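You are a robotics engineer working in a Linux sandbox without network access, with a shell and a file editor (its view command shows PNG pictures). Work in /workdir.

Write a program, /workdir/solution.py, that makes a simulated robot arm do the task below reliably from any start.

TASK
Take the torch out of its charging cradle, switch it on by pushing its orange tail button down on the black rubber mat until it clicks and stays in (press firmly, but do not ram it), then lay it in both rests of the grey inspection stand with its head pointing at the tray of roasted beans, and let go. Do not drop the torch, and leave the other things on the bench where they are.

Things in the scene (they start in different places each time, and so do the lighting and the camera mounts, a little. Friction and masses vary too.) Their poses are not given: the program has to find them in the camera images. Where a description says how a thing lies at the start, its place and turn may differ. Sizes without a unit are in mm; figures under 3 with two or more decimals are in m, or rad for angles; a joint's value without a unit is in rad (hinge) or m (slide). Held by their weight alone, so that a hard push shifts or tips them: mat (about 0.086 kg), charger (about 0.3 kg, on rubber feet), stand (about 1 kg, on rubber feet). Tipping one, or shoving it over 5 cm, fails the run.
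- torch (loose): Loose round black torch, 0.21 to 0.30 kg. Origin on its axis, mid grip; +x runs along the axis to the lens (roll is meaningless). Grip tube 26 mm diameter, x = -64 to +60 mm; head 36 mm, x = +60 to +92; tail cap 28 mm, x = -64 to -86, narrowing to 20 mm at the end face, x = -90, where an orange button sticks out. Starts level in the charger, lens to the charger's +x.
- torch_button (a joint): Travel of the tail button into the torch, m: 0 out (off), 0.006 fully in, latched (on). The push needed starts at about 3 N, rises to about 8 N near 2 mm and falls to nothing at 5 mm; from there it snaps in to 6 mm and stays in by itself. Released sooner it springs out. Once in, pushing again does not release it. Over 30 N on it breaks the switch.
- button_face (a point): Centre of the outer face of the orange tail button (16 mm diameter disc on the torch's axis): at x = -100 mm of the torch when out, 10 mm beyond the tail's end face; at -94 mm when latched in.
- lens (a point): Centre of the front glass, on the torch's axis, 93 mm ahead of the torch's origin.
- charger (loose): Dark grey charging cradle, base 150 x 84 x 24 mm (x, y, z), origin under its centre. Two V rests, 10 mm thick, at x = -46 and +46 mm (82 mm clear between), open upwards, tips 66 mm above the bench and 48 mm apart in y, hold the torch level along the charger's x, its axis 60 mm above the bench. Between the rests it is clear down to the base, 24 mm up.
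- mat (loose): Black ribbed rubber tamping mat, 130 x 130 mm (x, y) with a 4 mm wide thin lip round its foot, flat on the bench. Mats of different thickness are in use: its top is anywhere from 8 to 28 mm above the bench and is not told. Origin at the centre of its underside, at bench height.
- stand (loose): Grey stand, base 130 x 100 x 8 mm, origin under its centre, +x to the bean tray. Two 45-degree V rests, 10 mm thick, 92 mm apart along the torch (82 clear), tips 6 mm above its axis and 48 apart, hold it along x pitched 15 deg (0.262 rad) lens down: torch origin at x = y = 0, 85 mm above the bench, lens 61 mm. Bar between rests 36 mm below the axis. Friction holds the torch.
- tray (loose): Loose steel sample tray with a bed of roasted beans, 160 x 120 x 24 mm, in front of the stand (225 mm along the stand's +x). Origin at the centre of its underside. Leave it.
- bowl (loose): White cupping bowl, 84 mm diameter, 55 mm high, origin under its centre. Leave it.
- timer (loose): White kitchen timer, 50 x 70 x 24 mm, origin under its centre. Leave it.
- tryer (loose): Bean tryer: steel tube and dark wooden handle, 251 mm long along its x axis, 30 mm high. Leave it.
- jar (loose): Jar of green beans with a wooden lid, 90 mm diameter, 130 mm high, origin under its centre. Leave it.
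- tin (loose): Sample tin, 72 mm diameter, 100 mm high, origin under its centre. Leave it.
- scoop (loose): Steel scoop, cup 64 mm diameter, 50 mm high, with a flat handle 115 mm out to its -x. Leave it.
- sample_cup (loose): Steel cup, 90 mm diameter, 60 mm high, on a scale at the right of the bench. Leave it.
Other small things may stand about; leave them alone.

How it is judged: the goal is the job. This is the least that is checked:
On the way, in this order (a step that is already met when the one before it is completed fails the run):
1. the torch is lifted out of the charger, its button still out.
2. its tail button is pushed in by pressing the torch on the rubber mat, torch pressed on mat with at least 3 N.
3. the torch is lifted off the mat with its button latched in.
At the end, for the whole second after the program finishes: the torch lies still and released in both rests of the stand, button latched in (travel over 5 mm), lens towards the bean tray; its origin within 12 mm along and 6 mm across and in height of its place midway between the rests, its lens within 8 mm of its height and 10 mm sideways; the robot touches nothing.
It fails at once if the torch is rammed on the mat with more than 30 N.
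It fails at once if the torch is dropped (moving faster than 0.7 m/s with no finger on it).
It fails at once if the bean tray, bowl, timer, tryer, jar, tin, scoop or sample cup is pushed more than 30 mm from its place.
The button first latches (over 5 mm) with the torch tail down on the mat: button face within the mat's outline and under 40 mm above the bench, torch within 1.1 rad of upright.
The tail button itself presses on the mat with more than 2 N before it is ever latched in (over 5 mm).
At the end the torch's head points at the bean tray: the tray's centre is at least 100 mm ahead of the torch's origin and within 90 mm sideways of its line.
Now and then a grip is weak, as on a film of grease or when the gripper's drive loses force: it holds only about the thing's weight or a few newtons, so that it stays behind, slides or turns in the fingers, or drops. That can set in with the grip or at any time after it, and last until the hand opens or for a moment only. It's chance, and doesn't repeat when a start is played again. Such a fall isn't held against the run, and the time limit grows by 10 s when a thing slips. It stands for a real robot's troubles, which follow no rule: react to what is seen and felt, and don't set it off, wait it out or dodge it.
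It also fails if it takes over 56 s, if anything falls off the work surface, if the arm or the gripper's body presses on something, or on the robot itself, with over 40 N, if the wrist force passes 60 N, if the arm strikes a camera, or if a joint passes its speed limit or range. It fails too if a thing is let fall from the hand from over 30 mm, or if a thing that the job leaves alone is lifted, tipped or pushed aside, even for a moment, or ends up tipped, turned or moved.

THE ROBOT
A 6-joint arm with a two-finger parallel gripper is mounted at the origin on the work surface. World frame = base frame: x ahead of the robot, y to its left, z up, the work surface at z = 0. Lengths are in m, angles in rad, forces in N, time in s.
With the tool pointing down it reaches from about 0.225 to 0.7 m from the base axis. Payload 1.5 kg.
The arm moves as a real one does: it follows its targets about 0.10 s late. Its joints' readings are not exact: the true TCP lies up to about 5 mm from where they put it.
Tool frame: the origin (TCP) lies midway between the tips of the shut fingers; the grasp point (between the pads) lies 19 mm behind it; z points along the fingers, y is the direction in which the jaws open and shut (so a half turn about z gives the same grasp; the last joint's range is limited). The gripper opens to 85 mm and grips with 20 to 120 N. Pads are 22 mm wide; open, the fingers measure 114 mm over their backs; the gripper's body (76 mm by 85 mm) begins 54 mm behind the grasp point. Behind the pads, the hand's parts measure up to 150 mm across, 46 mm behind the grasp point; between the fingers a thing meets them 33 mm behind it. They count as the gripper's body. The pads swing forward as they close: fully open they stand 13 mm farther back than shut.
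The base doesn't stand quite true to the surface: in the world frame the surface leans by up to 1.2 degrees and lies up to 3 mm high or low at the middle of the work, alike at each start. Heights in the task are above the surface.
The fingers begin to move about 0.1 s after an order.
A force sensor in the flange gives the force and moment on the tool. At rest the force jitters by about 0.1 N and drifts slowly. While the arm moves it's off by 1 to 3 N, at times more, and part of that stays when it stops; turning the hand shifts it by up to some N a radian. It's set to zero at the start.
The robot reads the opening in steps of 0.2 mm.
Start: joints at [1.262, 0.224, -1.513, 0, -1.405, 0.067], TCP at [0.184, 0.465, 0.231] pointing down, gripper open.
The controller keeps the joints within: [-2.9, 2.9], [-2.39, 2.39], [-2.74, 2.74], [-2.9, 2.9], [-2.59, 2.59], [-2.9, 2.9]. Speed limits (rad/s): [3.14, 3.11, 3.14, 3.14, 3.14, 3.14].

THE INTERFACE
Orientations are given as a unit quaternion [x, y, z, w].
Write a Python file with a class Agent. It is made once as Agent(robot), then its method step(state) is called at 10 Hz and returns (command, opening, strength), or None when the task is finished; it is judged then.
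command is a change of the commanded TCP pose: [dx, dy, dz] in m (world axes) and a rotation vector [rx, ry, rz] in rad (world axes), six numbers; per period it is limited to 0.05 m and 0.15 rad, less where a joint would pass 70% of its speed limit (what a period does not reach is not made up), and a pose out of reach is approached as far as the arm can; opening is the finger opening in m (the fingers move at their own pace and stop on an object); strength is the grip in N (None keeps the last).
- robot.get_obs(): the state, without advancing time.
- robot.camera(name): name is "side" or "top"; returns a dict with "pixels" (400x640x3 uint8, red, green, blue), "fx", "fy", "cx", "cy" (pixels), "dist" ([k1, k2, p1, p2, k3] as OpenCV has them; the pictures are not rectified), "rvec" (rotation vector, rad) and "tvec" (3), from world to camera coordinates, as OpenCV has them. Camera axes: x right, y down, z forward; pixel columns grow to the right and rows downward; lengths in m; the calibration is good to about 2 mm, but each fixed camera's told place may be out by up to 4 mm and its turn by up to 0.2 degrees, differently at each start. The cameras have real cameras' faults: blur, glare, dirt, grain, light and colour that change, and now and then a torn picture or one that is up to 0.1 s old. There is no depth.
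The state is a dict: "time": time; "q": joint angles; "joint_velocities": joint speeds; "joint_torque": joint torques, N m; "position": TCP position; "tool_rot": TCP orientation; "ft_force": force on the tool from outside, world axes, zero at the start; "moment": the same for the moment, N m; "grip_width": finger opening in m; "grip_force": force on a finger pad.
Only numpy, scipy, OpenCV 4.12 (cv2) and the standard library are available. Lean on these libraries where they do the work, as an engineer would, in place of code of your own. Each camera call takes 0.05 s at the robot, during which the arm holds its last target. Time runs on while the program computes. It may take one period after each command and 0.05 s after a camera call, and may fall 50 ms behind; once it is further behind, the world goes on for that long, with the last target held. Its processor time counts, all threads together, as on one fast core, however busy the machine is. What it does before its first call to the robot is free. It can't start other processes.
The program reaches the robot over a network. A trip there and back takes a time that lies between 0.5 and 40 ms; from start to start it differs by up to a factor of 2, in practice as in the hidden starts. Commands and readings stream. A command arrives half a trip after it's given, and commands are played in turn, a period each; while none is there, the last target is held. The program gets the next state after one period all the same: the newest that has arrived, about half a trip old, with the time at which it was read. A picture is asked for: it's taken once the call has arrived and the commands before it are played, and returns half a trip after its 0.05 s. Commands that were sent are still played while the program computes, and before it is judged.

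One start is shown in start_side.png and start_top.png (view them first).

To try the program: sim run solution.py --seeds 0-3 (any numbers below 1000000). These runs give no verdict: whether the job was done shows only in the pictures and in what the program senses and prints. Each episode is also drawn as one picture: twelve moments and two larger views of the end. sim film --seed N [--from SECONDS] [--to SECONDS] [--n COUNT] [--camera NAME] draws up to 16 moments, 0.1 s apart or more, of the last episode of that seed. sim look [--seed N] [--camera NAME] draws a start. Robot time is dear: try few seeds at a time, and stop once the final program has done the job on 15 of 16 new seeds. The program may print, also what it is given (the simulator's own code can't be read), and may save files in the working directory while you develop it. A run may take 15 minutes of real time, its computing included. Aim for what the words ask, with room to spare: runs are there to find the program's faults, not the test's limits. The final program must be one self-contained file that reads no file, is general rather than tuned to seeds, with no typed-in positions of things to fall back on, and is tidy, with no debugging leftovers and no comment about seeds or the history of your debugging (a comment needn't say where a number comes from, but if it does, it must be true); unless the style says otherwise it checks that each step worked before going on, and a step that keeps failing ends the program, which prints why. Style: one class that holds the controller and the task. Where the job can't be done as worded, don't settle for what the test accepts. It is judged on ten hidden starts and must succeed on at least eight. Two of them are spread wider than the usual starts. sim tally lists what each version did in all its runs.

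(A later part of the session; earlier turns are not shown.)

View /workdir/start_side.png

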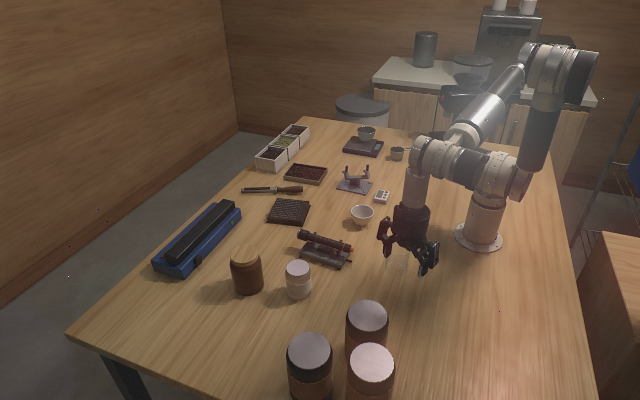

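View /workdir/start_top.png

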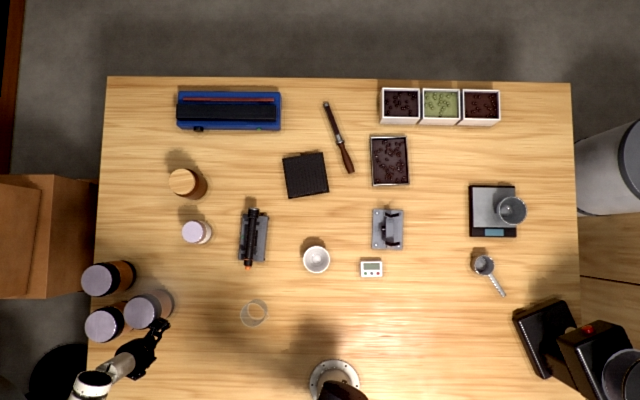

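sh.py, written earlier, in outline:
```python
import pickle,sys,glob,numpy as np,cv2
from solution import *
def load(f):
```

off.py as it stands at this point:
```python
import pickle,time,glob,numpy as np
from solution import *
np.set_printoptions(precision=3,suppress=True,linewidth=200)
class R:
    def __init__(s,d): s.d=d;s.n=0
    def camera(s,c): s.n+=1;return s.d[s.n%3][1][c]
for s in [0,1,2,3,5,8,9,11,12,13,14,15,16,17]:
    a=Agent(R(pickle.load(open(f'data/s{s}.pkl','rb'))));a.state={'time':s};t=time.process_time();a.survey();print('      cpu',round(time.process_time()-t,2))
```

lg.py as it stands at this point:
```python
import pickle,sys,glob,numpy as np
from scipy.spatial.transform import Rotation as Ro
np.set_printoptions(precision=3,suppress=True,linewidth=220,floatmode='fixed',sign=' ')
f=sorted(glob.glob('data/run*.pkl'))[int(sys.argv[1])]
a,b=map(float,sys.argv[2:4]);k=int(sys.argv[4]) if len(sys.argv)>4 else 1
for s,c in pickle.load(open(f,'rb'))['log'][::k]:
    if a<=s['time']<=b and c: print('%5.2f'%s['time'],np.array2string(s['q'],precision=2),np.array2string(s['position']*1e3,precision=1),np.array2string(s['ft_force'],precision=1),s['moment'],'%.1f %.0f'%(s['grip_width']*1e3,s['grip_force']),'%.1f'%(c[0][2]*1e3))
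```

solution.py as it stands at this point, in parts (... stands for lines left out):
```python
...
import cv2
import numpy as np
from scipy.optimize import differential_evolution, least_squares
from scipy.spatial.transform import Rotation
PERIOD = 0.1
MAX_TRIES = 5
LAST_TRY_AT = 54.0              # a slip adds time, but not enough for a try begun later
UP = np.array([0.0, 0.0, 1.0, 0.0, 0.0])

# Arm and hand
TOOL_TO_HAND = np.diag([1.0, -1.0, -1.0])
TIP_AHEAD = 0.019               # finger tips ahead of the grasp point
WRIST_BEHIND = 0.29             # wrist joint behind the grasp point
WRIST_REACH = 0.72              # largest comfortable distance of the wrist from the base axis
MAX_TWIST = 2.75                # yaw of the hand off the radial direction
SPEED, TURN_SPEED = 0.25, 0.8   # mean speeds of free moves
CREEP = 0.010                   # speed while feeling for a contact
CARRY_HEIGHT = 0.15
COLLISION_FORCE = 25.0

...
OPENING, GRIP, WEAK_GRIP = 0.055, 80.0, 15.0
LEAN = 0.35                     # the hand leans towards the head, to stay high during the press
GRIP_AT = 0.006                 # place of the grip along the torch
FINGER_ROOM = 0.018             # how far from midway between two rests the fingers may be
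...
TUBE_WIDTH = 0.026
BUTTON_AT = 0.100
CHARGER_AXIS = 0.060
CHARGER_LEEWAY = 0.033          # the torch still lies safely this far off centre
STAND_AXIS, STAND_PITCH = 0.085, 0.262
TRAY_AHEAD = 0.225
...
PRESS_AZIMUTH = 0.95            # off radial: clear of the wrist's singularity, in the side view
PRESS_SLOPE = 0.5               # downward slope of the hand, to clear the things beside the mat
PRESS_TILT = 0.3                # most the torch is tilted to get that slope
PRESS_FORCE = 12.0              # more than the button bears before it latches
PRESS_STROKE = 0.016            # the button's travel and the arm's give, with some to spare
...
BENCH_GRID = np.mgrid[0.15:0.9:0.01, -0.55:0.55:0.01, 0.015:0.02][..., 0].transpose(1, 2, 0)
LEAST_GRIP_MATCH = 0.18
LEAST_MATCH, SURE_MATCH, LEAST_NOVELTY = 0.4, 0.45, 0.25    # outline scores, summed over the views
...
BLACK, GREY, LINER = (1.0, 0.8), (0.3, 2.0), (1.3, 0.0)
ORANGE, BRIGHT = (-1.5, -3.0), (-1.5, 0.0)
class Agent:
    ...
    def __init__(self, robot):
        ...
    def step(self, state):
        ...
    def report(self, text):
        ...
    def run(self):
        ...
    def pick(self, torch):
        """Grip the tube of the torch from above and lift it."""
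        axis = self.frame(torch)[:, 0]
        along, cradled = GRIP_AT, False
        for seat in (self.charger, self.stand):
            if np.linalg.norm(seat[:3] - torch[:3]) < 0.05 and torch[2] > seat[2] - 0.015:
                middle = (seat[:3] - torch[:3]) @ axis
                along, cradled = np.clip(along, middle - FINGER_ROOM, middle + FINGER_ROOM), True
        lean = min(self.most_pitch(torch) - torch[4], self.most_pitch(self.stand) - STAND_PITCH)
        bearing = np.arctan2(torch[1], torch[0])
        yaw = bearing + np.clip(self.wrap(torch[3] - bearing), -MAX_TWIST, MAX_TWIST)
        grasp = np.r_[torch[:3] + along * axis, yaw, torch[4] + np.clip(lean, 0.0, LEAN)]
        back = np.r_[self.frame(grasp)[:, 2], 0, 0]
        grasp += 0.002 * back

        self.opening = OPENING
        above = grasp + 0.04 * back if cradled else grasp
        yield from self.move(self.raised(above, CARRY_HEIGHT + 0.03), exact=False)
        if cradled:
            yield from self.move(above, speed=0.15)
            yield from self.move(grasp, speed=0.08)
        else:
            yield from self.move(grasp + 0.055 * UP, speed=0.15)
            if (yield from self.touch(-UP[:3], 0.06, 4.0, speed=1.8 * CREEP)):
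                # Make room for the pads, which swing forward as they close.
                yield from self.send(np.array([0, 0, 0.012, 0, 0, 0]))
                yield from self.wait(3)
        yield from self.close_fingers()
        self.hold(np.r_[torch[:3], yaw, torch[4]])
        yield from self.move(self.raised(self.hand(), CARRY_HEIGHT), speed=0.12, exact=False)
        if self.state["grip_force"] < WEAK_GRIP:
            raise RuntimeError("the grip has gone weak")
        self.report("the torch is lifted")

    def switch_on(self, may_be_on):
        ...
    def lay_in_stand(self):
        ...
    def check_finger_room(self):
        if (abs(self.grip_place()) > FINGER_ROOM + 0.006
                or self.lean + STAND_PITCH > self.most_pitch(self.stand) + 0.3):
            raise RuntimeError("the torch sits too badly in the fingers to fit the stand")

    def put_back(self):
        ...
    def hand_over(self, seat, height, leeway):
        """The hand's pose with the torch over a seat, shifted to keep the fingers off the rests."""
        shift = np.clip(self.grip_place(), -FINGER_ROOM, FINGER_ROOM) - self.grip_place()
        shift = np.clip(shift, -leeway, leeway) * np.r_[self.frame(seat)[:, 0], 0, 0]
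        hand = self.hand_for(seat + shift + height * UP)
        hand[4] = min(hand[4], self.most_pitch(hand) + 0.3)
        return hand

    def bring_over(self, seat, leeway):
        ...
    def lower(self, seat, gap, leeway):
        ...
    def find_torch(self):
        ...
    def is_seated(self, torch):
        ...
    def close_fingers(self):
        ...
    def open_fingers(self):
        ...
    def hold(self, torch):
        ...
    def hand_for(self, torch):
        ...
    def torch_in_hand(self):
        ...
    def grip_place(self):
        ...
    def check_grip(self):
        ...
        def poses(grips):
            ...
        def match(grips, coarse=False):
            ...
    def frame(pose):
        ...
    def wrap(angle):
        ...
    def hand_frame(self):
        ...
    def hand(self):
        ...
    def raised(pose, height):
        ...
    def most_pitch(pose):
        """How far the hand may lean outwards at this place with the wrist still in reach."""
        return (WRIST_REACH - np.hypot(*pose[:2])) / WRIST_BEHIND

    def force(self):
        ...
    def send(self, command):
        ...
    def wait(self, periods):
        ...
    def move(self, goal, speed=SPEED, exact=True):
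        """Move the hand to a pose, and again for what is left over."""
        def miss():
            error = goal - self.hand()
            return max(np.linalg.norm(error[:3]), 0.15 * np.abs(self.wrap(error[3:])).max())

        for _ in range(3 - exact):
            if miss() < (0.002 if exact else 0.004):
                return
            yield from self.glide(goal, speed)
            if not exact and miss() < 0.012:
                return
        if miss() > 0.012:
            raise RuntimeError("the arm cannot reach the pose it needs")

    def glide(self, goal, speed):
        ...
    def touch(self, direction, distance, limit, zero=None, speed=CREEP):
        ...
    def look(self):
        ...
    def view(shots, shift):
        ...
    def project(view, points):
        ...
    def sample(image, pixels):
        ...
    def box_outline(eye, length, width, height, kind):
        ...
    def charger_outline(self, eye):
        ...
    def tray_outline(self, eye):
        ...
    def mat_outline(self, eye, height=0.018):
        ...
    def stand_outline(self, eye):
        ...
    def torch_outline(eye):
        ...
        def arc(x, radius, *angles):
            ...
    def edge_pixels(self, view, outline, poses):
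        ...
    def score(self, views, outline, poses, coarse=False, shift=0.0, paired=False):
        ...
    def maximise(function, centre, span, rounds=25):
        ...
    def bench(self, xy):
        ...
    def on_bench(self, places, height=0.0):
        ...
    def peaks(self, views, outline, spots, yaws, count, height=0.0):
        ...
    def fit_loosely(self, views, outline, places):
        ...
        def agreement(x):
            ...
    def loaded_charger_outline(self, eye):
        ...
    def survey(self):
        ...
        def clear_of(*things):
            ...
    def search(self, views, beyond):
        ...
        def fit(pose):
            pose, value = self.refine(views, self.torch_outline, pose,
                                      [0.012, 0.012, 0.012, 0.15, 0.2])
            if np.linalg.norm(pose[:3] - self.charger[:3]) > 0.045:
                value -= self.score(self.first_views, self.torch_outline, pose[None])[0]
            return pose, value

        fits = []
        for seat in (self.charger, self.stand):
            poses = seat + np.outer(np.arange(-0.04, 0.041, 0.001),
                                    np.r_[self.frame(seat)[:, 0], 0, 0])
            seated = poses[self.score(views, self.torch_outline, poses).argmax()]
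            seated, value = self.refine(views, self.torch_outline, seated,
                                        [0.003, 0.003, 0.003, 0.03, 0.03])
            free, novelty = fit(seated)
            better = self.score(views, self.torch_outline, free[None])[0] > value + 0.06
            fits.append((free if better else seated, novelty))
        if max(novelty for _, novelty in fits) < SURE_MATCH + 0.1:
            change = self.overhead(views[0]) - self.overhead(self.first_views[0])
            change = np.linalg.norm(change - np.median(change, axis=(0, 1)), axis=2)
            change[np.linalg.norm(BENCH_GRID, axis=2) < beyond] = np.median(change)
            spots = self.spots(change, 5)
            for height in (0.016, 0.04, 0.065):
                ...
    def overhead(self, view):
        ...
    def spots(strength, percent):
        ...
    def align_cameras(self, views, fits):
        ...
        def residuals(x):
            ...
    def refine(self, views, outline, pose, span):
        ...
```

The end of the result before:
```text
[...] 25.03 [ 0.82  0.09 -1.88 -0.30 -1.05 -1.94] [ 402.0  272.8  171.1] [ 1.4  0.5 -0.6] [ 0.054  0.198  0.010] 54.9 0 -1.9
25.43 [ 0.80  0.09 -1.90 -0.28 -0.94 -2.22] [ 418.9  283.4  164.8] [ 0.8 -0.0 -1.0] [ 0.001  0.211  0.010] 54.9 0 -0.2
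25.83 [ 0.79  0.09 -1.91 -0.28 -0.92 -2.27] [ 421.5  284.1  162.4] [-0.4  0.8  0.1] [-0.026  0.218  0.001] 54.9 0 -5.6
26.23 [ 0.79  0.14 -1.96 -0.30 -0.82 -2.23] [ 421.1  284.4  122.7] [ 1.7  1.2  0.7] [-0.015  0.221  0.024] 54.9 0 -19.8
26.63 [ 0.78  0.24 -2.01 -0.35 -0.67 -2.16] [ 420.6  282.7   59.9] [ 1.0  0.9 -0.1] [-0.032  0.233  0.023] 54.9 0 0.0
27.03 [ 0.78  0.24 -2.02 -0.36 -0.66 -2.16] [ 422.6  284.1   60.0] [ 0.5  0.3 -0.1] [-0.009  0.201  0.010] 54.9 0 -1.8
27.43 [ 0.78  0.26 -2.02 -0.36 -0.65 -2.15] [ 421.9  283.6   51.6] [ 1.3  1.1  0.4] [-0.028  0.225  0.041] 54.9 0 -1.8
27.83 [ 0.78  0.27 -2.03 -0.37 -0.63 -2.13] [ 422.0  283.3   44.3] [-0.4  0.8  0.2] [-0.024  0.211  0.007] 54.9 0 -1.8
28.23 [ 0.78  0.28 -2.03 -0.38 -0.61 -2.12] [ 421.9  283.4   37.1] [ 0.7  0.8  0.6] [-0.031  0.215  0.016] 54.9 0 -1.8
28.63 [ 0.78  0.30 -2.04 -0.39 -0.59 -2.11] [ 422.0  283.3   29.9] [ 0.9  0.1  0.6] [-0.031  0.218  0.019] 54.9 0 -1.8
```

```bash
cd /workdir; cat > edit.py <<'E'
import re
s=open('solution.py').read()
def between(a,b,new):
    global s
    i=s.index(a);j=s.index(b,i) if b else len(s)
    s=s[:i]+new+s[j:]
def rep(a,b):
    global s
    assert a in s,a
    s=s.replace(a,b)
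rep('''            if (yield from self.touch(-UP[:3], 0.06, 4.0, speed=1.8 * CREEP)):
''','''            if ((yield from self.touch(-UP[:3], 0.04, 3.0, speed=1.8 * CREEP))
                    or (yield from self.touch(-UP[:3], 0.02, 3.0, speed=0.8 * CREEP))):
''')
rep("np.array([0, 0, 0.012, 0, 0, 0])","np.array([0, 0, 0.009, 0, 0, 0])")
rep("WRIST_REACH = 0.72              # largest comfortable distance of the wrist from the base axis","SHOULDER_HEIGHT = 0.262\nWRIST_REACH = 0.76              # from the shoulder, with the elbow still a little bent")
rep('''        return (WRIST_REACH - np.hypot(*pose[:2])) / WRIST_BEHIND
''','''        out, up = np.hypot(*pose[:2]), pose[2] - SHOULDER_HEIGHT
        span = np.hypot(out, up)
        cosine = (WRIST_REACH ** 2 - span ** 2 - WRIST_BEHIND ** 2) / (2 * span * WRIST_BEHIND)
        return np.arctan2(out, up) - np.arccos(np.clip(cosine, -1, 1))
''')
rep('''        lean = min(self.most_pitch(torch) - torch[4], self.most_pitch(self.stand) - STAND_PITCH)
''','''        lean = min(self.most_pitch(pose + 0.12 * UP) - pose[4] for pose in (torch, self.stand))
''')
rep("self.most_pitch(self.stand) + 0.3)","self.most_pitch(self.stand))")
rep('''        hand = self.hand_for(seat + shift + height * UP)
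        hand[4] = min(hand[4], self.most_pitch(hand) + 0.3)
        return hand
''','''        return self.hand_for(seat + shift + height * UP)
''')
rep('''        """Move the hand to a pose, and again for what is left over."""
''','''        """Move the hand to a pose, leaning less if reach demands, and make up what is left."""
        goal = np.r_[goal[:4], min(goal[4], self.most_pitch(goal))]

''')
rep('''            spots = self.spots(change, 5)
''','''            on_mat = BENCH_GRID[np.linalg.norm(BENCH_GRID - self.mat, axis=2) < 0.07][:, :2]
            spots = np.r_[self.spots(change, 5), on_mat]    # black on black hardly shows as change
''')
rep("for height in (0.016, 0.04, 0.065):","for height in (0.016, self.mat[2] + 0.016, 0.06):")
open('solution.py','w').write(s)
E
python3 edit.py; python3 - <<'E'
import sys;sys.path.insert(0,'/workdir')
from sh import *
np.set_printoptions(precision=3,suppress=True,linewidth=200)
F=sorted(glob.glob('data/run*.pkl'))
for i,k in((-3,1),(-3,2),(-1,1)):
    a,L,D=load(F[i]);a.first_views=L[0]['views'];a.state=L[k]['state'];a.search(L[k]['views'],.29)
E
cat solution.py
```

```text
 15.6 s  DBG search [ 0.525  0.049  0.038  1.907 -0.053] [ 0.18   0.019  0.453  0.045 -0.014  0.589  0.242  0.222  0.543  0.206  0.225  0.589]
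 18.6 s  DBG search [ 0.525  0.049  0.038  1.903 -0.049] [0.189 0.013 0.449 0.051 0.076 0.605 0.256 0.213 0.506 0.224 0.041 0.602]
 21.0 s  DBG search [ 0.422  0.284  0.022 -3.086 -0.017] [0.212 0.014 0.795 0.532 0.395 0.797 0.533 0.395 0.411 0.309 0.007 0.797]
"""Take the torch from its charger, click it on against the mat and lay it in the stand.

A pose is [x, y, z, yaw, pitch]: a turn about the vertical, then about the turned y axis
(positive pitch dips +x). The hand's pose is that of its grasp point, with z from the fingers
to the wrist and y along the jaws, which always stay level. Things are found by fitting their
3D outlines to the edges in both cameras; contacts are found with the force sensor.
"""
import cv2
import numpy as np
from scipy.optimize import differential_evolution, least_squares
from scipy.spatial.transform import Rotation

PERIOD = 0.1
MAX_TRIES = 5
LAST_TRY_AT = 54.0              # a slip adds time, but not enough for a try begun later
UP = np.array([0.0, 0.0, 1.0, 0.0, 0.0])

# Arm and hand
TOOL_TO_HAND = np.diag([1.0, -1.0, -1.0])
TIP_AHEAD = 0.019               # finger tips ahead of the grasp point
WRIST_BEHIND = 0.29             # wrist joint behind the grasp point
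SHOULDER_HEIGHT = 0.262
WRIST_REACH = 0.76              # from the shoulder, with the elbow still a little bent
MAX_TWIST = 2.75                # yaw of the hand off the radial direction
SPEED, TURN_SPEED = 0.25, 0.8   # mean speeds of free moves
CREEP = 0.010                   # speed while feeling for a contact
CARRY_HEIGHT = 0.15
COLLISION_FORCE = 25.0

# Grip
OPENING, GRIP, WEAK_GRIP = 0.055, 80.0, 15.0
LEAN = 0.35                     # the hand leans towards the head, to stay high during the press
GRIP_AT = 0.006                 # place of the grip along the torch
FINGER_ROOM = 0.018             # how far from midway between two rests the fingers may be

# Things
TUBE_WIDTH = 0.026
BUTTON_AT = 0.100
CHARGER_AXIS = 0.060
CHARGER_LEEWAY = 0.033          # the torch still lies safely this far off centre
STAND_AXIS, STAND_PITCH = 0.085, 0.262
TRAY_AHEAD = 0.225

# Press
PRESS_AZIMUTH = 0.95            # off radial: clear of the wrist's singularity, in the side view
PRESS_SLOPE = 0.5               # downward slope of the hand, to clear the things beside the mat
PRESS_TILT = 0.3                # most the torch is tilted to get that slope
PRESS_FORCE = 12.0              # more than the button bears before it latches
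PRESS_STROKE = 0.016            # the button's travel and the arm's give, with some to spare

# Vision
BENCH_GRID = np.mgrid[0.15:0.9:0.01, -0.55:0.55:0.01, 0.015:0.02][..., 0].transpose(1, 2, 0)
LEAST_GRIP_MATCH = 0.18
LEAST_MATCH, SURE_MATCH, LEAST_NOVELTY = 0.4, 0.45, 0.25    # outline scores, summed over the views
# Weights of (brightness, orangeness) in the step from inside an edge to outside it
BLACK, GREY, LINER = (1.0, 0.8), (0.3, 2.0), (1.3, 0.0)
ORANGE, BRIGHT = (-1.5, -3.0), (-1.5, 0.0)


class Agent:
    """Controller and task. The task is a generator that yields one command per period."""

    def __init__(self, robot):
        cv2.setNumThreads(1)
        self.robot = robot
        self.state = None
        self.opening = 0.085
        self.holding = False
        self.switched_on = False
        self.offset = np.zeros(3)       # torch origin in the hand's frame
        self.lean = 0.0                 # pitch of the hand less pitch of the torch
        self.side_shift = np.zeros(2)   # pixels, brings the side camera in line with the top one
        self.slope = np.zeros(2)        # of the bench
        self.home = self.first_views = None
        self.charger = self.stand = None    # poses of a torch that lies in them
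        self.mat = None                     # centre of its top
        self.task = self.run()

    def step(self, state):
        self.state = state
        command = next(self.task, None)
        return None if command is None else (command, self.opening, GRIP)

    def report(self, text):
        print(f"{self.state['time']:5.1f} s  {text}")

    # ------------------------------------------------------------------ task

    def run(self):
        """Do the job; after a step that fails, get a fresh grip on the torch and carry on."""
        self.home = self.hand()
        for attempt in range(MAX_TRIES):
            try:
                if self.stand is None:
                    yield from self.wait(1)
                    torch = self.survey()
                else:
                    if self.holding:
                        yield from self.put_back()
                    torch = yield from self.find_torch()
                if not (self.switched_on and self.is_seated(torch)):
                    yield from self.pick(torch)
                    if not self.switched_on:
                        yield from self.switch_on(may_be_on=attempt > 0)
                    yield from self.lay_in_stand()
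                self.report("done: the torch is on and lies in the stand")
                return
            except RuntimeError as trouble:
                self.report(trouble)
                if attempt == MAX_TRIES - 1 or self.state["time"] > LAST_TRY_AT:
                    self.report(f"giving up after {attempt + 1} tries: {trouble}")
                    return

    def pick(self, torch):
        """Grip the tube of the torch from above and lift it."""
        axis = self.frame(torch)[:, 0]
        along, cradled = GRIP_AT, False
        for seat in (self.charger, self.stand):
            if np.linalg.norm(seat[:3] - torch[:3]) < 0.05 and torch[2] > seat[2] - 0.015:
                middle = (seat[:3] - torch[:3]) @ axis
                along, cradled = np.clip(along, middle - FINGER_ROOM, middle + FINGER_ROOM), True
        lean = min(self.most_pitch(pose + 0.12 * UP) - pose[4] for pose in (torch, self.stand))
        bearing = np.arctan2(torch[1], torch[0])
        yaw = bearing + np.clip(self.wrap(torch[3] - bearing), -MAX_TWIST, MAX_TWIST)
        grasp = np.r_[torch[:3] + along * axis, yaw, torch[4] + np.clip(lean, 0.0, LEAN)]
        back = np.r_[self.frame(grasp)[:, 2], 0, 0]
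        grasp += 0.002 * back

        self.opening = OPENING
        above = grasp + 0.04 * back if cradled else grasp
        yield from self.move(self.raised(above, CARRY_HEIGHT + 0.03), exact=False)
        if cradled:
            yield from self.move(above, speed=0.15)
            yield from self.move(grasp, speed=0.08)
        else:
            yield from self.move(grasp + 0.055 * UP, speed=0.15)
            if ((yield from self.touch(-UP[:3], 0.04, 3.0, speed=1.8 * CREEP))
                    or (yield from self.touch(-UP[:3], 0.02, 3.0, speed=0.8 * CREEP))):
                # Make room for the pads, which swing forward as they close.
                yield from self.send(np.array([0, 0, 0.009, 0, 0, 0]))
                yield from self.wait(3)
        yield from self.close_fingers()
        self.hold(np.r_[torch[:3], yaw, torch[4]])
        yield from self.move(self.raised(self.hand(), CARRY_HEIGHT), speed=0.12, exact=False)
        if self.state["grip_force"] < WEAK_GRIP:
            raise RuntimeError("the grip has gone weak")
        self.report("the torch is lifted")

    def switch_on(self, may_be_on):
        """Stand the torch on the mat and push until the button has bottomed out."""
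        yaw = np.arctan2(self.mat[1], self.mat[0]) + PRESS_AZIMUTH
        pitch = -np.pi / 2 + np.clip(PRESS_SLOPE - self.lean, 0.0, PRESS_TILT)
        axis = np.r_[self.frame([0, 0, 0, yaw, pitch])[:, 0], 0, 0]
        contact = np.r_[self.mat[:3], yaw, pitch] + BUTTON_AT * axis
        grip = self.offset, self.lean
        yield from self.move(self.hand_for(contact + 0.085 * UP), exact=False)
        slip_before = self.check_grip()
        if slip_before is not None and slip_before > 0.02:
            raise RuntimeError("the torch has shifted too far in the fingers to be pressed")
        gap = 0.065 if slip_before is None else 0.018
        yield from self.move(self.hand_for(contact + gap * axis), speed=0.1)
        yield from self.wait(1)

        zero = self.force()
        touched = yield from self.touch(-axis[:3], gap + 0.025, 2.0, zero)
        start = self.hand()
        pressed = touched and (yield from self.touch(-axis[:3], PRESS_STROKE, PRESS_FORCE, zero))
        yield from self.wait(2)
        force, travel = (self.force() - zero) @ axis[:3], (start - self.hand()) @ axis
        self.switched_on = pressed and (may_be_on or travel > 0.003)
        self.report(f"pressed with {force:.1f} N over {1e3 * travel:.1f} mm DBG {(contact - self.torch_in_hand()) @ axis:.4f}")

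        yield from self.move(self.hand_for(contact + 0.085 * UP), speed=0.12, exact=False)
        slip_after = self.check_grip()
        if (slip_before or 0.0) < 0.013 and (slip_after or 0.0) < 0.005:
            self.offset, self.lean = grip       # what was seen is the arm's error in this posture
        if not self.switched_on:
            raise RuntimeError("the press did not latch the button")

    def lay_in_stand(self):
        """Lay the torch in the stand, let go only if it is down in the rests, and check it."""
        self.check_finger_room()
        gap = yield from self.bring_over(self.stand, leeway=0.0)
        self.check_finger_room()
        height = yield from self.lower(self.stand, gap, leeway=0.0)
        if abs(height) > 0.012:
            raise RuntimeError(f"the torch stopped {1e3 * height:.0f} mm above its place")
        yield from self.open_fingers()
        if not self.is_seated((yield from self.find_torch())):
            raise RuntimeError("the torch does not lie right in the stand")

    def check_finger_room(self):
        if (abs(self.grip_place()) > FINGER_ROOM + 0.006
                or self.lean + STAND_PITCH > self.most_pitch(self.stand)):
            raise RuntimeError("the torch sits too badly in the fingers to fit the stand")

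    def put_back(self):
        """Lay the torch in the charger, off centre if need be, so it can be gripped anew."""
        gap = yield from self.bring_over(self.charger, CHARGER_LEEWAY)
        yield from self.lower(self.charger, gap, CHARGER_LEEWAY)
        yield from self.open_fingers()

    def hand_over(self, seat, height, leeway):
        """The hand's pose with the torch over a seat, shifted to keep the fingers off the rests."""
        shift = np.clip(self.grip_place(), -FINGER_ROOM, FINGER_ROOM) - self.grip_place()
        shift = np.clip(shift, -leeway, leeway) * np.r_[self.frame(seat)[:, 0], 0, 0]
        return self.hand_for(seat + shift + height * UP)

    def bring_over(self, seat, leeway):
        """Carry the torch to just over a seat; return the height from which to feel for it."""
        yield from self.move(self.raised(self.hand(), CARRY_HEIGHT), speed=0.12, exact=False)
        yield from self.move(self.hand_over(seat, 0.085, leeway), exact=False)
        if (self.check_grip() or 0.0) > 0.015:
            yield from self.move(self.hand_over(seat, 0.085, leeway), exact=False)
        yield from self.move(self.hand_over(seat, 0.04, leeway), speed=0.1, exact=False)
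        slip = self.check_grip()
        return 0.016 if slip is not None and slip < 0.015 else 0.04

    def lower(self, seat, gap, leeway):
        """Lower the torch until the rests carry it; return its height above the seat."""
        yield from self.move(self.hand_over(seat, gap, leeway), speed=0.06)
        yield from self.wait(1)
        yield from self.touch(-UP[:3], gap + 0.016, 3.0)
        yield from self.wait(2)
        self.report(f"DBG lowered {self.torch_in_hand() - seat}")
        return self.torch_in_hand()[2] - seat[2]

    def find_torch(self):
        """Get the arm out of the way and return the pose of the torch, wherever it lies."""
        self.opening = OPENING
        hand = self.raised(self.hand(), CARRY_HEIGHT + 0.01)
        yield from self.move(hand, speed=0.15, exact=False)
        bearing = np.arctan2(hand[1], hand[0])
        aside = np.array([0.27 * np.cos(bearing), 0.27 * np.sin(bearing), 0.27, bearing, 0.0])
        for pose, beyond, least in ((aside, 0.29, SURE_MATCH), (self.home, 0.0, LEAST_NOVELTY)):
            yield from self.move(pose, speed=0.3, exact=False)
            torch, novelty = self.search(self.look(), beyond)
            if novelty > least:
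                return torch
        raise RuntimeError("the torch is nowhere to be seen")

    def is_seated(self, torch):
        along, across, height = self.frame(self.stand).T @ (torch - self.stand)[:3]
        turn = np.abs(self.wrap(torch - self.stand)[3:]).max()
        self.report(f"torch from its place in the stand: {1e3 * along:.1f} mm along, "
                    f"{1e3 * across:.1f} across, {1e3 * height:.1f} up, {turn:.2f} rad")
        return abs(along) < 0.009 and abs(across) < 0.006 and abs(height) < 0.006 and turn < 0.09

    # ------------------------------------------------------------------ grip

    def close_fingers(self):
        self.opening = 0.0
        yield from self.wait(6)
        width = self.state["grip_width"]
        if not TUBE_WIDTH - 0.008 < width < TUBE_WIDTH + 0.012:
            yield from self.open_fingers()
            raise RuntimeError(f"the fingers closed to {1e3 * width:.0f} mm, not on the torch")
        self.holding = True

    def open_fingers(self):
        """Open slowly, so that the torch settles between the pads."""
        self.holding = False
        for opening in np.linspace(self.state["grip_width"] + 0.002, OPENING, 6):
            self.opening = opening
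            yield from self.wait(1)
        yield from self.wait(2)

    def hold(self, torch):
        """Note where the torch, now at this pose, sits in the hand."""
        hand = self.hand()
        self.offset = self.frame(hand).T @ (torch[:3] - hand[:3])
        self.lean = hand[4] - torch[4]

    def hand_for(self, torch):
        """The pose of the hand that puts the held torch at this pose."""
        hand = torch + [0, 0, 0, 0, self.lean]
        hand[:3] -= self.frame(hand) @ self.offset
        return hand

    def torch_in_hand(self):
        hand = self.hand()
        return hand + np.r_[self.frame(hand) @ self.offset, 0, -self.lean]

    def grip_place(self):
        """Where along the torch the fingers are."""
        return -(self.frame([0, 0, 0, 0, self.lean]) @ self.offset)[0]

    def check_grip(self):
        """Look at the held torch and note where it sits. Return how far it has slid or swung."""
        views, hand, before = self.look(), self.hand(), self.torch_in_hand()
        if hand[4] > -0.7:
            views = views[1:]       # the arm hides it from above
        believed = np.r_[self.frame(before).T @ (hand[:3] - before[:3]), self.lean]

        def poses(grips):
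            """From rows of the grasp point in the torch's frame and the lean."""
< truncated lines 300-443 >
...trix, np.asarray(shot["dist"]), None, matrix,
                                           median.shape[1::-1], cv2.CV_32FC1)
        image = cv2.remap(median, *maps, cv2.INTER_CUBIC).astype(np.float32)
        red, green, blue = cv2.split(np.log(image + 100))
        features = cv2.merge([0.6 * red + 0.4 * green, red - blue])
        turn = cv2.Rodrigues(np.asarray(shot["rvec"]))[0]
        return {"projection": matrix @ np.c_[turn, shot["tvec"]], "eye": -turn.T @ shot["tvec"],
                "shift": shift, "fine": cv2.GaussianBlur(features, (0, 0), 0.5),
                "coarse": cv2.GaussianBlur(features, (0, 0), 1.4)}

    @staticmethod
    def project(view, points):
        scaled = points @ view["projection"][:, :3].T + view["projection"][:, 3]
        return (scaled[..., :2] / scaled[..., 2:] + view["shift"]).astype(np.float32)

    @staticmethod
    def sample(image, pixels):
        return cv2.remap(image, pixels, None, cv2.INTER_LINEAR, borderMode=cv2.BORDER_REPLICATE)

    # An outline, for each of many eye points in the thing's own frame, is a set of edges that
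    # run anticlockwise round the thing as seen from there, with the weights of each edge.

    @staticmethod
    def box_outline(eye, length, width, height, kind):
        half = np.array([length, width]) / 2
        corners = np.array([[1, -1], [1, 1], [-1, 1], [-1, -1], [1, -1]]) * half
        points = np.linspace(corners[:-1], corners[1:], 4, axis=1)
        facing = np.c_[eye[:, :2] > half, eye[:, :2] < -half]
        edges = np.empty((len(eye), 4, 3, 2, 3))
        edges[..., :2] = np.stack([points[:, :-1], points[:, 1:]], axis=2)
        edges[..., 2] = np.where(facing, 0.002, np.reshape(height, (-1, 1)))[:, :, None, None]
        return edges.reshape(len(eye), 12, 2, 3), np.tile(kind, (12, 1))

    def charger_outline(self, eye):
        return self.box_outline(eye, 0.150, 0.084, 0.024, GREY)

    def tray_outline(self, eye):
        return self.box_outline(eye, 0.160, 0.120, 0.024, BLACK)

    def mat_outline(self, eye, height=0.018):
        return self.box_outline(eye, 0.134, 0.134, height, BLACK)

    def stand_outline(self, eye):
        """The base plate and the black liners of the two V rests."""
        plate, weights = self.box_outline(eye, 0.130, 0.100, 0.008, GREY)
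        liners = []
        for x in (-46, 46):
            for a, b in (((-23, 4.6), (-2, -16.4)), ((2, -16.4), (23, 4.6))):
                liners += [[(x + 5, *a), (x + 5, *b)], [(x - 5, *b), (x - 5, *a)]]
        liners = 1e-3 * np.array(liners) @ self.frame([0, 0, 0, 0, STAND_PITCH]).T
        liners = np.broadcast_to(liners + [0, 0, STAND_AXIS], (len(eye), 8, 2, 3))
        return np.concatenate([plate, liners], axis=1), np.r_[weights, np.tile(LINER, (8, 1))]

    @staticmethod
    def torch_outline(eye):
        """In pairs: the flanks, the ends of the black body, the orange ring and the bright lens."""
        def arc(x, radius, *angles):
            points = [(x, radius * np.sin(angle), radius * np.cos(angle)) for angle in angles]
            return list(zip(points, points[1:]))

        flanks = []
        for a, b, r in ((-86, -71, 14), (-64, -42, 13), (-42, -20, 13), (30, 58, 13),
                        (62, 75, 18), (75, 88, 18)):
            flanks += [[(a, -r, 0), (b, -r, 0)], [(b, r, 0), (a, r, 0)]]
        ends = arc(89, 18, -0.85, 0, 0.85) + arc(-89, 11, 0.85, 0, -0.85)
        ring = (arc(-65.5, 14, -0.85, 0) + arc(-70.5, 14, 0, -0.85)
                + arc(-65.5, 14, 0, 0.85) + arc(-70.5, 14, 0.85, 0))
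        lens = [arc(93, 15, angle + turn + 0.4, angle + turn - 0.4)[0]
                for angle in np.arange(4) * np.pi / 4 for turn in (0, np.pi)]
        edges = 1e-3 * np.array(flanks + ends + ring + lens)
        roll = Rotation.from_rotvec(np.outer(np.arctan2(eye[:, 1], eye[:, 2]), [1, 0, 0]))

        facing = (eye[:, 0] - 0.09) / np.linalg.norm(eye, axis=1)
        end_on = np.clip(3 * facing - 0.6, 0, 1) ** 2
        side_on = 1 - facing ** 2
        seen = np.repeat(np.c_[side_on, side_on * (1 - end_on), side_on, end_on], [12, 2, 6, 8], 1)
        kinds = np.repeat([BLACK, ORANGE, BRIGHT], [16, 4, 8], axis=0)
        return edges @ roll.as_matrix()[:, None], seen[..., None] * kinds

    def edge_pixels(self, view, outline, poses):
        frames = self.frame(poses)
        edges, weights = outline(np.einsum("mji,mj->mi", frames, view["eye"] - poses[:, :3]))
        points = edges.reshape(len(poses), -1, 3) @ frames.transpose(0, 2, 1) + poses[:, None, :3]
        return self.project(view, points).reshape(len(poses), -1, 2, 2), weights

    def score(self, views, outline, poses, coarse=False, shift=0.0, paired=False):
        """How well the outline, at each of the poses, lies on edges in the views.

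        If paired, each pair of edges counts mainly as its weaker one, which clutter seldom fakes.
        """
        total = 0.0
        for view in views:
            pixels, weights = self.edge_pixels(view, outline, poses)
            start, run = pixels[:, :, 0] + np.float32(shift), pixels[:, :, 1] - pixels[:, :, 0]
            out = run[..., ::-1] * np.float32([-1, 1])
            out *= (2.0 if coarse else 0.8) / (np.hypot(out[..., :1], out[..., 1:]) + 1e-6)
            image = view["coarse" if coarse else "fine"]
            points = [start + f * run for f in ((0.3, 0.7) if coarse else (0.17, 0.5, 0.83))]
            steps = sum(self.sample(image, p + out) - self.sample(image, p - out) for p in points)
            contrast = np.einsum("...k,...k", steps, weights) / len(points)
            merit = contrast / np.sqrt(np.abs(contrast) + 0.03)
            if paired:
                pairs = np.sort(merit.reshape(len(poses), -1, 2), axis=2)
                merit = pairs @ [0.8, 0.2]
            total = total + merit.mean(axis=1)
        return total

    @staticmethod
    def maximise(function, centre, span, rounds=25):
        """The best point within centre +- span of a function of many points, and its value."""
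        result = differential_evolution(
            lambda x: -function(centre + x.T * span), [(-1, 1)] * len(centre), popsize=10,
            x0=np.zeros(len(centre)), maxiter=rounds, tol=0, polish=False, vectorized=True,
            updating="deferred", rng=0)
        return centre + result.x * span, -result.fun

    def bench(self, xy):
        """Height of the bench."""
        return (xy - [0.5, 0.0]) @ self.slope

    def on_bench(self, places, height=0.0):
        """Level poses from rows of x, y, yaw."""
        places = np.atleast_2d(places)
        return np.c_[places[:, :2], self.bench(places[:, :2]) + height, places[:, 2],
                     np.zeros(len(places))]

    def peaks(self, views, outline, spots, yaws, count, height=0.0):
        """The best few distinct places of an outline among all spots and yaws."""
        places = np.array([np.c_[spots, np.full(len(spots), yaw)] for yaw in yaws])
        scores = np.concatenate([self.score(views, outline, self.on_bench(p, height), coarse=True)
                                 for p in places])
        places, found = places.reshape(-1, 3), []
        for _ in range(count):
            best = places[scores.argmax()]
            found.append(best)
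            near = np.linalg.norm(places[:, :2] - best[:2], axis=1) < 0.04
            scores[near & (np.cos(places[:, 2] - best[2]) > 0)] = -np.inf
        return found

    def fit_loosely(self, views, outline, places):
        """The best fit near any of the places as x, y, yaw and the side view's pixel shift."""
        def agreement(x):
            poses = self.on_bench(x[:, :3])
            return (self.score(views[:1], outline, poses)
                    + self.score(views[1:], outline, poses, shift=x[:, None, 3:]))
        fits = [self.maximise(agreement, np.r_[place, 0, 0], [0.014, 0.014, 0.15, 4, 4.5])
                for place in places]
        return max(fits, key=lambda fit: fit[1])

    def loaded_charger_outline(self, eye):
        base, base_weights = self.charger_outline(eye)
        torch, torch_weights = self.torch_outline(eye - [0, 0, CHARGER_AXIS])
        return (np.concatenate([base, torch + [0, 0, CHARGER_AXIS]], axis=1),
                np.concatenate([np.tile(base_weights, (len(eye), 1, 1)), torch_weights], axis=1))

    def survey(self):
        """Find the charger, the mat and the stand, and return the pose of the torch."""
        views = self.first_views = self.look()
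        spots = self.spots(-sum(self.overhead(view).sum(axis=2) for view in views), 10)
        half_turn = np.arange(-np.pi / 2, np.pi / 2, np.pi / 16)

        def clear_of(*things):
            return spots[np.all([np.linalg.norm(spots - t[:2], axis=1) > 0.09 for t in things], 0)]

        # The stand faces one end of the tray; the pair is told from look-alikes together.
        near = np.mgrid[-0.032:0.033:0.008, -0.032:0.033:0.008].reshape(2, -1).T
        pairs = []
        for tray in self.peaks(views, self.tray_outline, spots, half_turn, 3):
            for yaw in (tray[2], tray[2] + np.pi):
                foot = tray[:2] - TRAY_AHEAD * np.array([np.cos(yaw), np.sin(yaw)])
                place, = self.peaks(views, self.stand_outline, foot + near,
                                    yaw + np.linspace(-0.3, 0.3, 5), 1)
                value = (self.score(views, self.stand_outline, self.on_bench(place), True)
                         + self.score(views, self.tray_outline, self.on_bench(tray), True))
                pairs.append((value[0], tray, place))
        _, tray, place = max(pairs, key=lambda pair: pair[0])
        stand, stand_score = self.fit_loosely(views, self.stand_outline, [place])

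        places = self.peaks(views, self.mat_outline, clear_of(tray, stand), half_turn[4:12], 2)
        mat, mat_score = self.fit_loosely(views, self.mat_outline, places)

        places = self.peaks(views, self.loaded_charger_outline, clear_of(tray, stand, mat),
                            half_turn, 2)
        places += [place + [0, 0, np.pi] for place in places]
        charger, charger_score = self.fit_loosely(views, self.loaded_charger_outline, places)
        for name, value in (("stand", stand_score), ("mat", mat_score), ("torch", charger_score)):
            if value < LEAST_MATCH:
                raise RuntimeError(f"the {name} cannot be made out")

        self.align_cameras(views, [stand, charger])
        stand, _ = self.refine(views, self.stand_outline, self.on_bench(stand[:3])[0],
                               [0.004, 0.004, 0.003, 0.04, 0])
        (x, y, thickness), _ = self.maximise(
            lambda x: self.score(views, lambda eye: self.mat_outline(eye, x[:, 2]),
                                 self.on_bench(np.c_[x[:, :2], np.full(len(x), mat[2])])),
            np.r_[mat[:2], 0.018], [0.004, 0.004, 0.010])
        self.stand = stand + [0, 0, STAND_AXIS, 0, STAND_PITCH]
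        self.mat = self.on_bench([x, y, 0], thickness)[0, :3]
        self.charger = self.on_bench(charger[:3], CHARGER_AXIS)[0]
        torch, _ = self.refine(views, self.torch_outline, self.charger,
                               [0.008, 0.004, 0.003, 0.03, 0])
        self.report(f"torch at {torch[:4].round(3)}, mat at {self.mat.round(3)}, "
                    f"stand at {stand[:4].round(3)}")
        return torch

    def search(self, views, beyond):
        """The likeliest pose of the loose torch, beyond a radius from the base, and its novelty.

        Novelty is the score less that in the first views, so still look-alikes do not count.
        """
        def fit(pose):
            pose, value = self.refine(views, self.torch_outline, pose,
                                      [0.012, 0.012, 0.012, 0.15, 0.2])
            if np.linalg.norm(pose[:3] - self.charger[:3]) > 0.045:
                value -= self.score(self.first_views, self.torch_outline, pose[None])[0]
            return pose, value

        fits = []
        for seat in (self.charger, self.stand):
            poses = seat + np.outer(np.arange(-0.04, 0.041, 0.001),
                                    np.r_[self.frame(seat)[:, 0], 0, 0])
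            seated = poses[self.score(views, self.torch_outline, poses).argmax()]
            seated, value = self.refine(views, self.torch_outline, seated,
                                        [0.003, 0.003, 0.003, 0.03, 0.03])
            free, novelty = fit(seated)
            better = self.score(views, self.torch_outline, free[None])[0] > value + 0.06
            fits.append((free if better else seated, novelty))
        if max(novelty for _, novelty in fits) < SURE_MATCH + 0.1:
            change = self.overhead(views[0]) - self.overhead(self.first_views[0])
            change = np.linalg.norm(change - np.median(change, axis=(0, 1)), axis=2)
            change[np.linalg.norm(BENCH_GRID, axis=2) < beyond] = np.median(change)
            on_mat = BENCH_GRID[np.linalg.norm(BENCH_GRID - self.mat, axis=2) < 0.07][:, :2]
            spots = np.r_[self.spots(change, 5), on_mat]    # black on black hardly shows as change
            for height in (0.016, self.mat[2] + 0.016, 0.06):
                for place in self.peaks(views, self.torch_outline, spots,
                                        np.arange(-np.pi, np.pi, np.pi / 14), 3, height):
                    fits.append(fit(self.on_bench(place, height)[0]))
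            fits.append(fit(max(fits, key=lambda found: found[1])[0]))
        self.report(f"DBG search {max(fits, key=lambda found: found[1])[0]} {np.array([f[1] for f in fits])}")
        return max(fits, key=lambda found: found[1])

    def overhead(self, view):
        """The view as a map of the bench."""
        return self.sample(view["coarse"], self.project(view, BENCH_GRID))

    @staticmethod
    def spots(strength, percent):
        """The points of the bench at which a map stands out most from its surroundings."""
        strength = cv2.GaussianBlur(strength, (0, 0), 2) - cv2.GaussianBlur(strength, (0, 0), 8)
        return BENCH_GRID[strength > np.percentile(strength, 100 - percent)][:, :2]

    def align_cameras(self, views, fits):
        """Split the side view's shifts at the fitted things into a camera error and bench slope."""
        top, side = views
        points = np.array([np.r_[fit[:2], 0.0] for fit in fits])
        shifts = np.array([fit[3:] for fit in fits])
        rays = (top["eye"] - points) / top["eye"][2]
        per_metre = (self.project(side, points + 0.01 * rays) - self.project(side, points)) / 0.01

        def residuals(x):
            heights = (points[:, :2] - [0.5, 0.0]) @ x[2:]
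            return np.r_[(x[:2] + heights[:, None] * per_metre - shifts).ravel() / 0.4,
                         x[:2] / 1.5, x[2:] / [0.008, 0.015]]
        best = least_squares(residuals, np.zeros(4)).x
        self.side_shift[:], self.slope = best[:2], best[2:]

    def refine(self, views, outline, pose, span):
        return self.maximise(lambda poses: self.score(views, outline, poses), pose, np.array(span))
```

```bash
cd /workdir; cat > edit.py <<'E'
import re
s=open('solution.py').read()
def rep(a,b):
    global s
    assert a in s,a
    s=s.replace(a,b)
rep(' DBG {(contact - self.torch_in_hand()) @ axis:.4f}','')
s=re.sub(r'.*self.report\(f"DBG.*\n','',s)
rep("gap + 0.025, 2.0, zero","gap + 0.025, TOUCH_FORCE, zero")
rep("gap + 0.016, 3.0)","gap + 0.016, TOUCH_FORCE)")
rep('''            if ((yield from self.touch(-UP[:3], 0.04, 3.0, speed=1.8 * CREEP))
                    or (yield from self.touch(-UP[:3], 0.02, 3.0, speed=0.8 * CREEP))):''','''            if ((yield from self.touch(-UP[:3], 0.04, TOUCH_FORCE, speed=1.8 * CREEP))
                    or (yield from self.touch(-UP[:3], 0.02, TOUCH_FORCE, speed=0.8 * CREEP))):''')
rep("COLLISION_FORCE = 25.0","TOUCH_FORCE, COLLISION_FORCE = 3.0, 27.0")
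rep("np.mgrid[-0.032:0.033:0.008, -0.032:0.033:0.008]","np.mgrid[-0.056:0.057:0.008, -0.056:0.057:0.008]")
rep('f"the torch stopped {1e3 * height:.0f} mm above its place"','f"the torch came down {1e3 * height:+.0f} mm off its height"')
rep('''        turn = np.abs(self.wrap(torch - self.stand)[3:]).max()
        self.report(f"torch from its place in the stand: {1e3 * along:.1f} mm along, "
                    f"{1e3 * across:.1f} across, {1e3 * height:.1f} up, {turn:.2f} rad")
''','''        turn = np.abs(self.wrap(torch - self.stand)[3:]).max()
        self.report(f"the torch is {1e3 * along:.1f} mm along, {1e3 * across:.1f} across, "
                    f"{1e3 * height:.1f} up and {turn:.2f} rad from its place in the stand")
''')
rep('''        """Look at the held torch and note where it sits. Return how far it has slid or swung."""''','''        """Look at the held torch and note where it sits.

        Return how far it has slid or its ends have swung, or None if it cannot be made out.
        """''')
rep('''        """Stand the torch on the mat and push until the button has bottomed out."""''','''        """Stand the torch on the mat and push until the button has bottomed out.

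        The button must be felt to give, unless an earlier try may have latched it already.
        """''')
rep('''    def is_seated(self, torch):
''','''    def is_seated(self, torch):
        """Whether a torch seen at this pose lies midway in both rests, lens to the tray."""
''')
rep("LEAST_GRIP_MATCH = 0.18\nLEAST_MATCH, SURE_MATCH, LEAST_NOVELTY = 0.4, 0.45, 0.25    # outline scores, summed over the views\n","LEAST_MATCH, LEAST_GRIP_MATCH = 0.4, 0.18   # outline scores: things on the bench, the held torch\nSURE_NOVELTY, LEAST_NOVELTY = 0.45, 0.25    # the same for the loose torch, see Agent.search\n")
s=s.replace("SURE_MATCH","SURE_NOVELTY")
# keep the loaded charger's outline with the other outlines
i=s.index("    def loaded_charger_outline");j=s.index("    def survey")
blk=s[i:j];s=s[:i]+s[j:]
blk=blk.replace("loaded_charger_outline(self, eye):\n","charger_outline(self, eye):\n        \"\"\"The charger's base with the torch lying over it.\"\"\"\n").replace("self.charger_outline(eye)","self.box_outline(eye, 0.150, 0.084, 0.024, GREY)")
rep('''    def charger_outline(self, eye):
        return self.box_outline(eye, 0.150, 0.084, 0.024, GREY)

''',blk)
rep('''self.loaded_charger_outline, clear_of(tray, stand, mat),
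                            half_turn, 2)''','''self.charger_outline, clear_of(tray, stand, mat), half_turn, 2)''')
s=s.replace("loaded_charger_outline","charger_outline")
rep('''    def refine(self, views, outline, pose, span):
''','''    def refine(self, views, outline, pose, span):
        """The best pose within pose +- span, and its score."""
''')
open('solution.py','w').write(s)
E
python3 edit.py; grep -n DBG solution.py; awk 'length>100' solution.py; OMP_NUM_THREADS=1 python3 off.py | grep -v cpu; sim run solution.py --seeds 100-103
```

```text
  0.0 s  torch at [ 0.414  0.313  0.067 -0.287], mat at [0.595 0.019 0.009], stand at [ 0.533 -0.218 -0.006  0.129]
  1.0 s  torch at [ 0.565 -0.209  0.054  0.263], mat at [0.475 0.092 0.021], stand at [ 0.404  0.374  0.01  -0.049]
  2.0 s  torch at [ 0.534  0.224  0.064 -0.254], mat at [0.688 0.064 0.015], stand at [ 0.512 -0.204 -0.004 -0.252]
  3.0 s  torch at [ 0.442 -0.266  0.054  0.043], mat at [ 0.601 -0.059  0.016], stand at [ 0.413  0.241  0.005 -0.202]
  5.0 s  torch at [ 0.457  0.328  0.067 -0.151], mat at [0.568 0.027 0.012], stand at [ 0.438 -0.317 -0.007  0.199]
  8.0 s  torch at [0.431 0.273 0.066 0.174], mat at [ 0.569 -0.119  0.016], stand at [ 0.432 -0.295 -0.007 -0.079]
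  9.0 s  torch at [0.507 0.185 0.063 0.239], mat at [0.589 0.023 0.008], stand at [ 0.403 -0.247 -0.005 -0.014]
 11.0 s  torch at [ 0.586  0.241  0.065 -0.278], mat at [ 0.576 -0.006  0.008], stand at [ 0.49  -0.263 -0.006 -0.219]
 12.0 s  torch at [ 0.498 -0.254  0.054 -0.2  ], mat at [ 0.592 -0.024  0.011], stand at [ 0.429  0.222  0.006 -0.217]
 13.0 s  torch at [0.46  0.305 0.066 0.152], mat at [0.522 0.052 0.018], stand at [ 0.461 -0.162 -0.004  0.184]
 14.0 s  torch at [0.589 0.199 0.064 0.111], mat at [ 0.551 -0.012  0.011], stand at [ 0.441 -0.177 -0.004 -0.04 ]
 15.0 s  torch at [ 0.452  0.216  0.064 -0.267], mat at [0.597 0.018 0.011], stand at [ 0.408 -0.234 -0.004 -0.084]
 16.0 s  torch at [ 0.573  0.161  0.062 -0.063], mat at [0.622 0.01  0.024], stand at [ 0.447 -0.262 -0.002  0.008]
 17.0 s  torch at [ 0.546  0.276  0.066 -0.074], mat at [ 0.495 -0.042  0.013], stand at [ 0.374 -0.318 -0.008  0.056]
seed 100: ran (25.55 s, 1.15 s of it while the program computed)
  peaks (forces smoothed over 0.04 s; joint_speed as a share of its limit): {'wrist_N': 12.65, 'joint_speed': 0.66}
  printed:
      0.1 s  torch at [0.463 0.289 0.064 0.272], mat at [0.67  0.074 0.018], stand at [ 0.468 -0.197 -0.004 -0.219]
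      6.3 s  the torch is lifted
     12.7 s  pressed with 15.7 N over 6.3 mm
     17.2 s  the torch cannot be made out in the hand
     23.8 s  the torch is 2.0 mm along, -1.1 across, -1.6 up and 0.01 rad from its place in the stand
     23.8 s  done: the torch is on and lies in the stand
seed 101: ran (28.29 s, 1.17 s of it while the program computed)
  peaks (forces smoothed over 0.04 s; joint_speed as a share of its limit): {'wrist_N': 17.11, 'joint_speed': 0.62}
  printed:
      0.1 s  torch at [ 0.45  -0.328  0.052  0.104], mat at [ 0.541 -0.028  0.021], stand at [0.49  0.201 0.005 0.279]
      8.2 s  the torch is lifted
     15.5 s  pressed with 19.5 N over 6.3 mm
     26.5 s  the torch is -0.0 mm along, -0.3 across, -1.9 up and 0.01 rad from its place in the stand
     26.5 s  done: the torch is on and lies in the stand
seed 102: ran (27.48 s, 1.03 s of it while the program computed)
  peaks (forces smoothed over 0.04 s; joint_speed as a share of its limit): {'wrist_N': 16.49, 'joint_speed': 0.68}
  printed:
      0.1 s  torch at [ 0.442  0.29   0.066 -0.114], mat at [ 0.567 -0.02   0.008], stand at [ 0.475 -0.238 -0.004  0.032]
      6.3 s  the torch is lifted
     13.6 s  pressed with 19.3 N over 6.2 mm
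     25.7 s  the torch is 0.8 mm along, -1.5 across, -2.9 up and 0.02 rad from its place in the stand
     25.7 s  done: the torch is on and lies in the stand
seed 103: ran (47.85 s, 6.88 s of it while the program computed)
  peaks (forces smoothed over 0.04 s; joint_speed as a share of its limit): {'wrist_N': 48.16, 'joint_speed': 0.6}
  printed:
      0.1 s  torch at [ 0.534 -0.161  0.055  0.218], mat at [0.629 0.099 0.024], stand at [0.43  0.281 0.009 0.102]
      7.8 s  the torch is lifted
     15.0 s  pressed with 14.4 N over 8.0 mm
     29.5 s  the torch is 16.7 mm along, -26.8 across, -23.2 up and 0.41 rad from its place in the stand
     29.5 s  the torch does not lie right in the stand
     34.3 s  the torch is 17.1 mm along, -26.9 across, -23.5 up and 0.41 rad from its place in the stand
     40.3 s  the fingers closed to 0 mm, not on the torch
     45.1 s  the torch is 7.3 mm along, -2.8 across, -2.2 up and 0.03 rad from its place in the stand
     45.1 s  done: the torch is on and lies in the stand
seed 100 drawn, picture: /workdir/pics/film_34_100.png
seed 101 drawn, picture: /workdir/pics/film_34_101.png
seed 102 drawn, picture: /workdir/pics/film_34_102.png
seed 103 drawn, picture: /workdir/pics/film_34_103.png
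4 run
```

View /workdir/pics/film_34_103.png

```bash
cd /workdir; cat solution.py devtail.py > dev.py; sim film --seed 103 --from 19 --to 42 --n 16 --camera side
```

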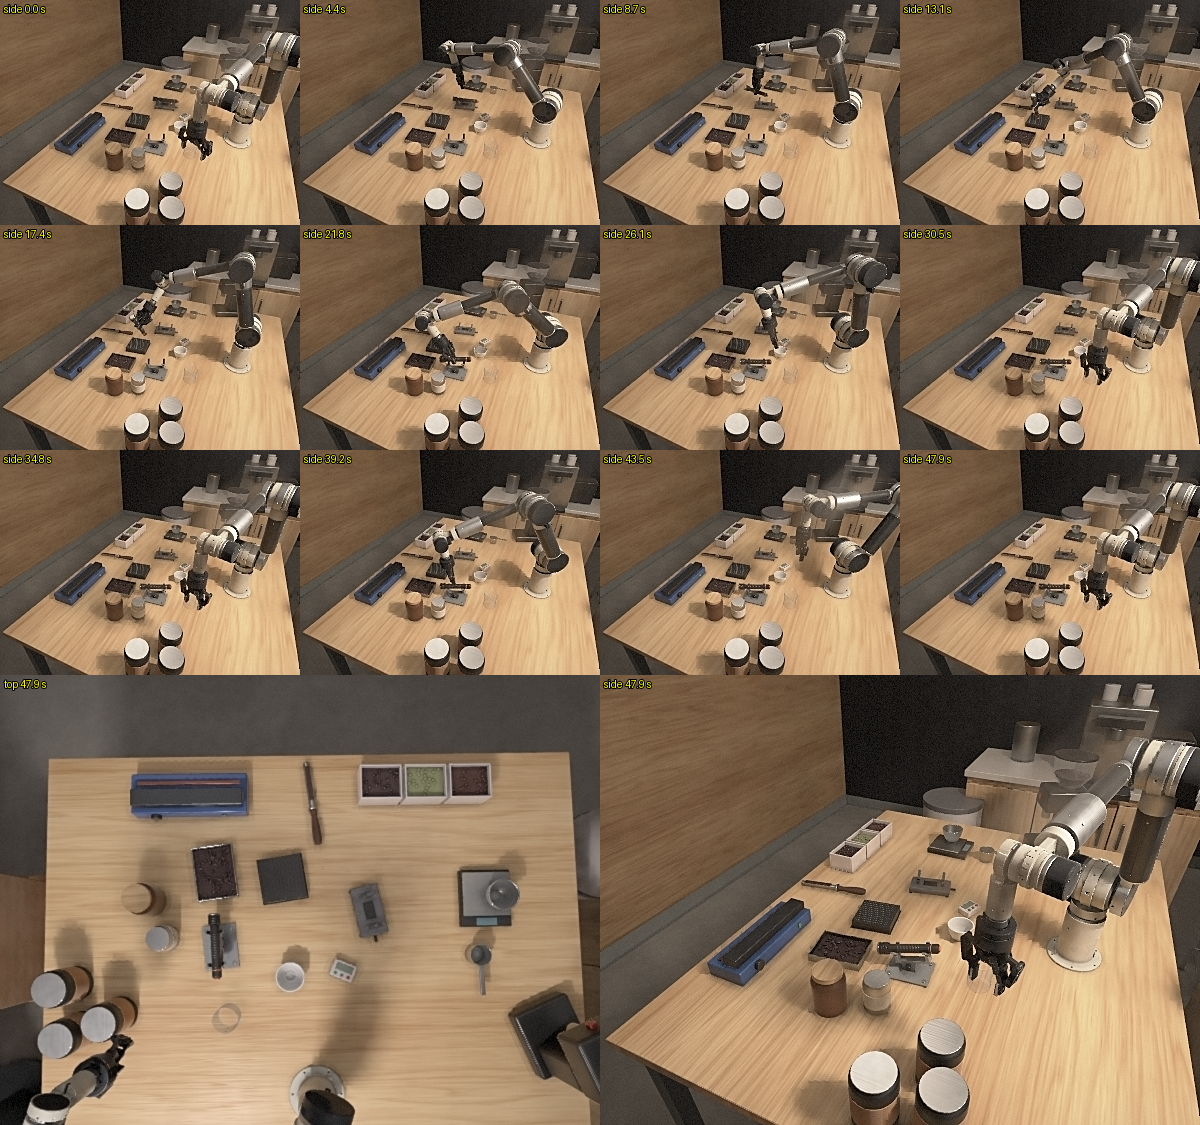

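```text
picture: /workdir/pics/part_1_103.png
```

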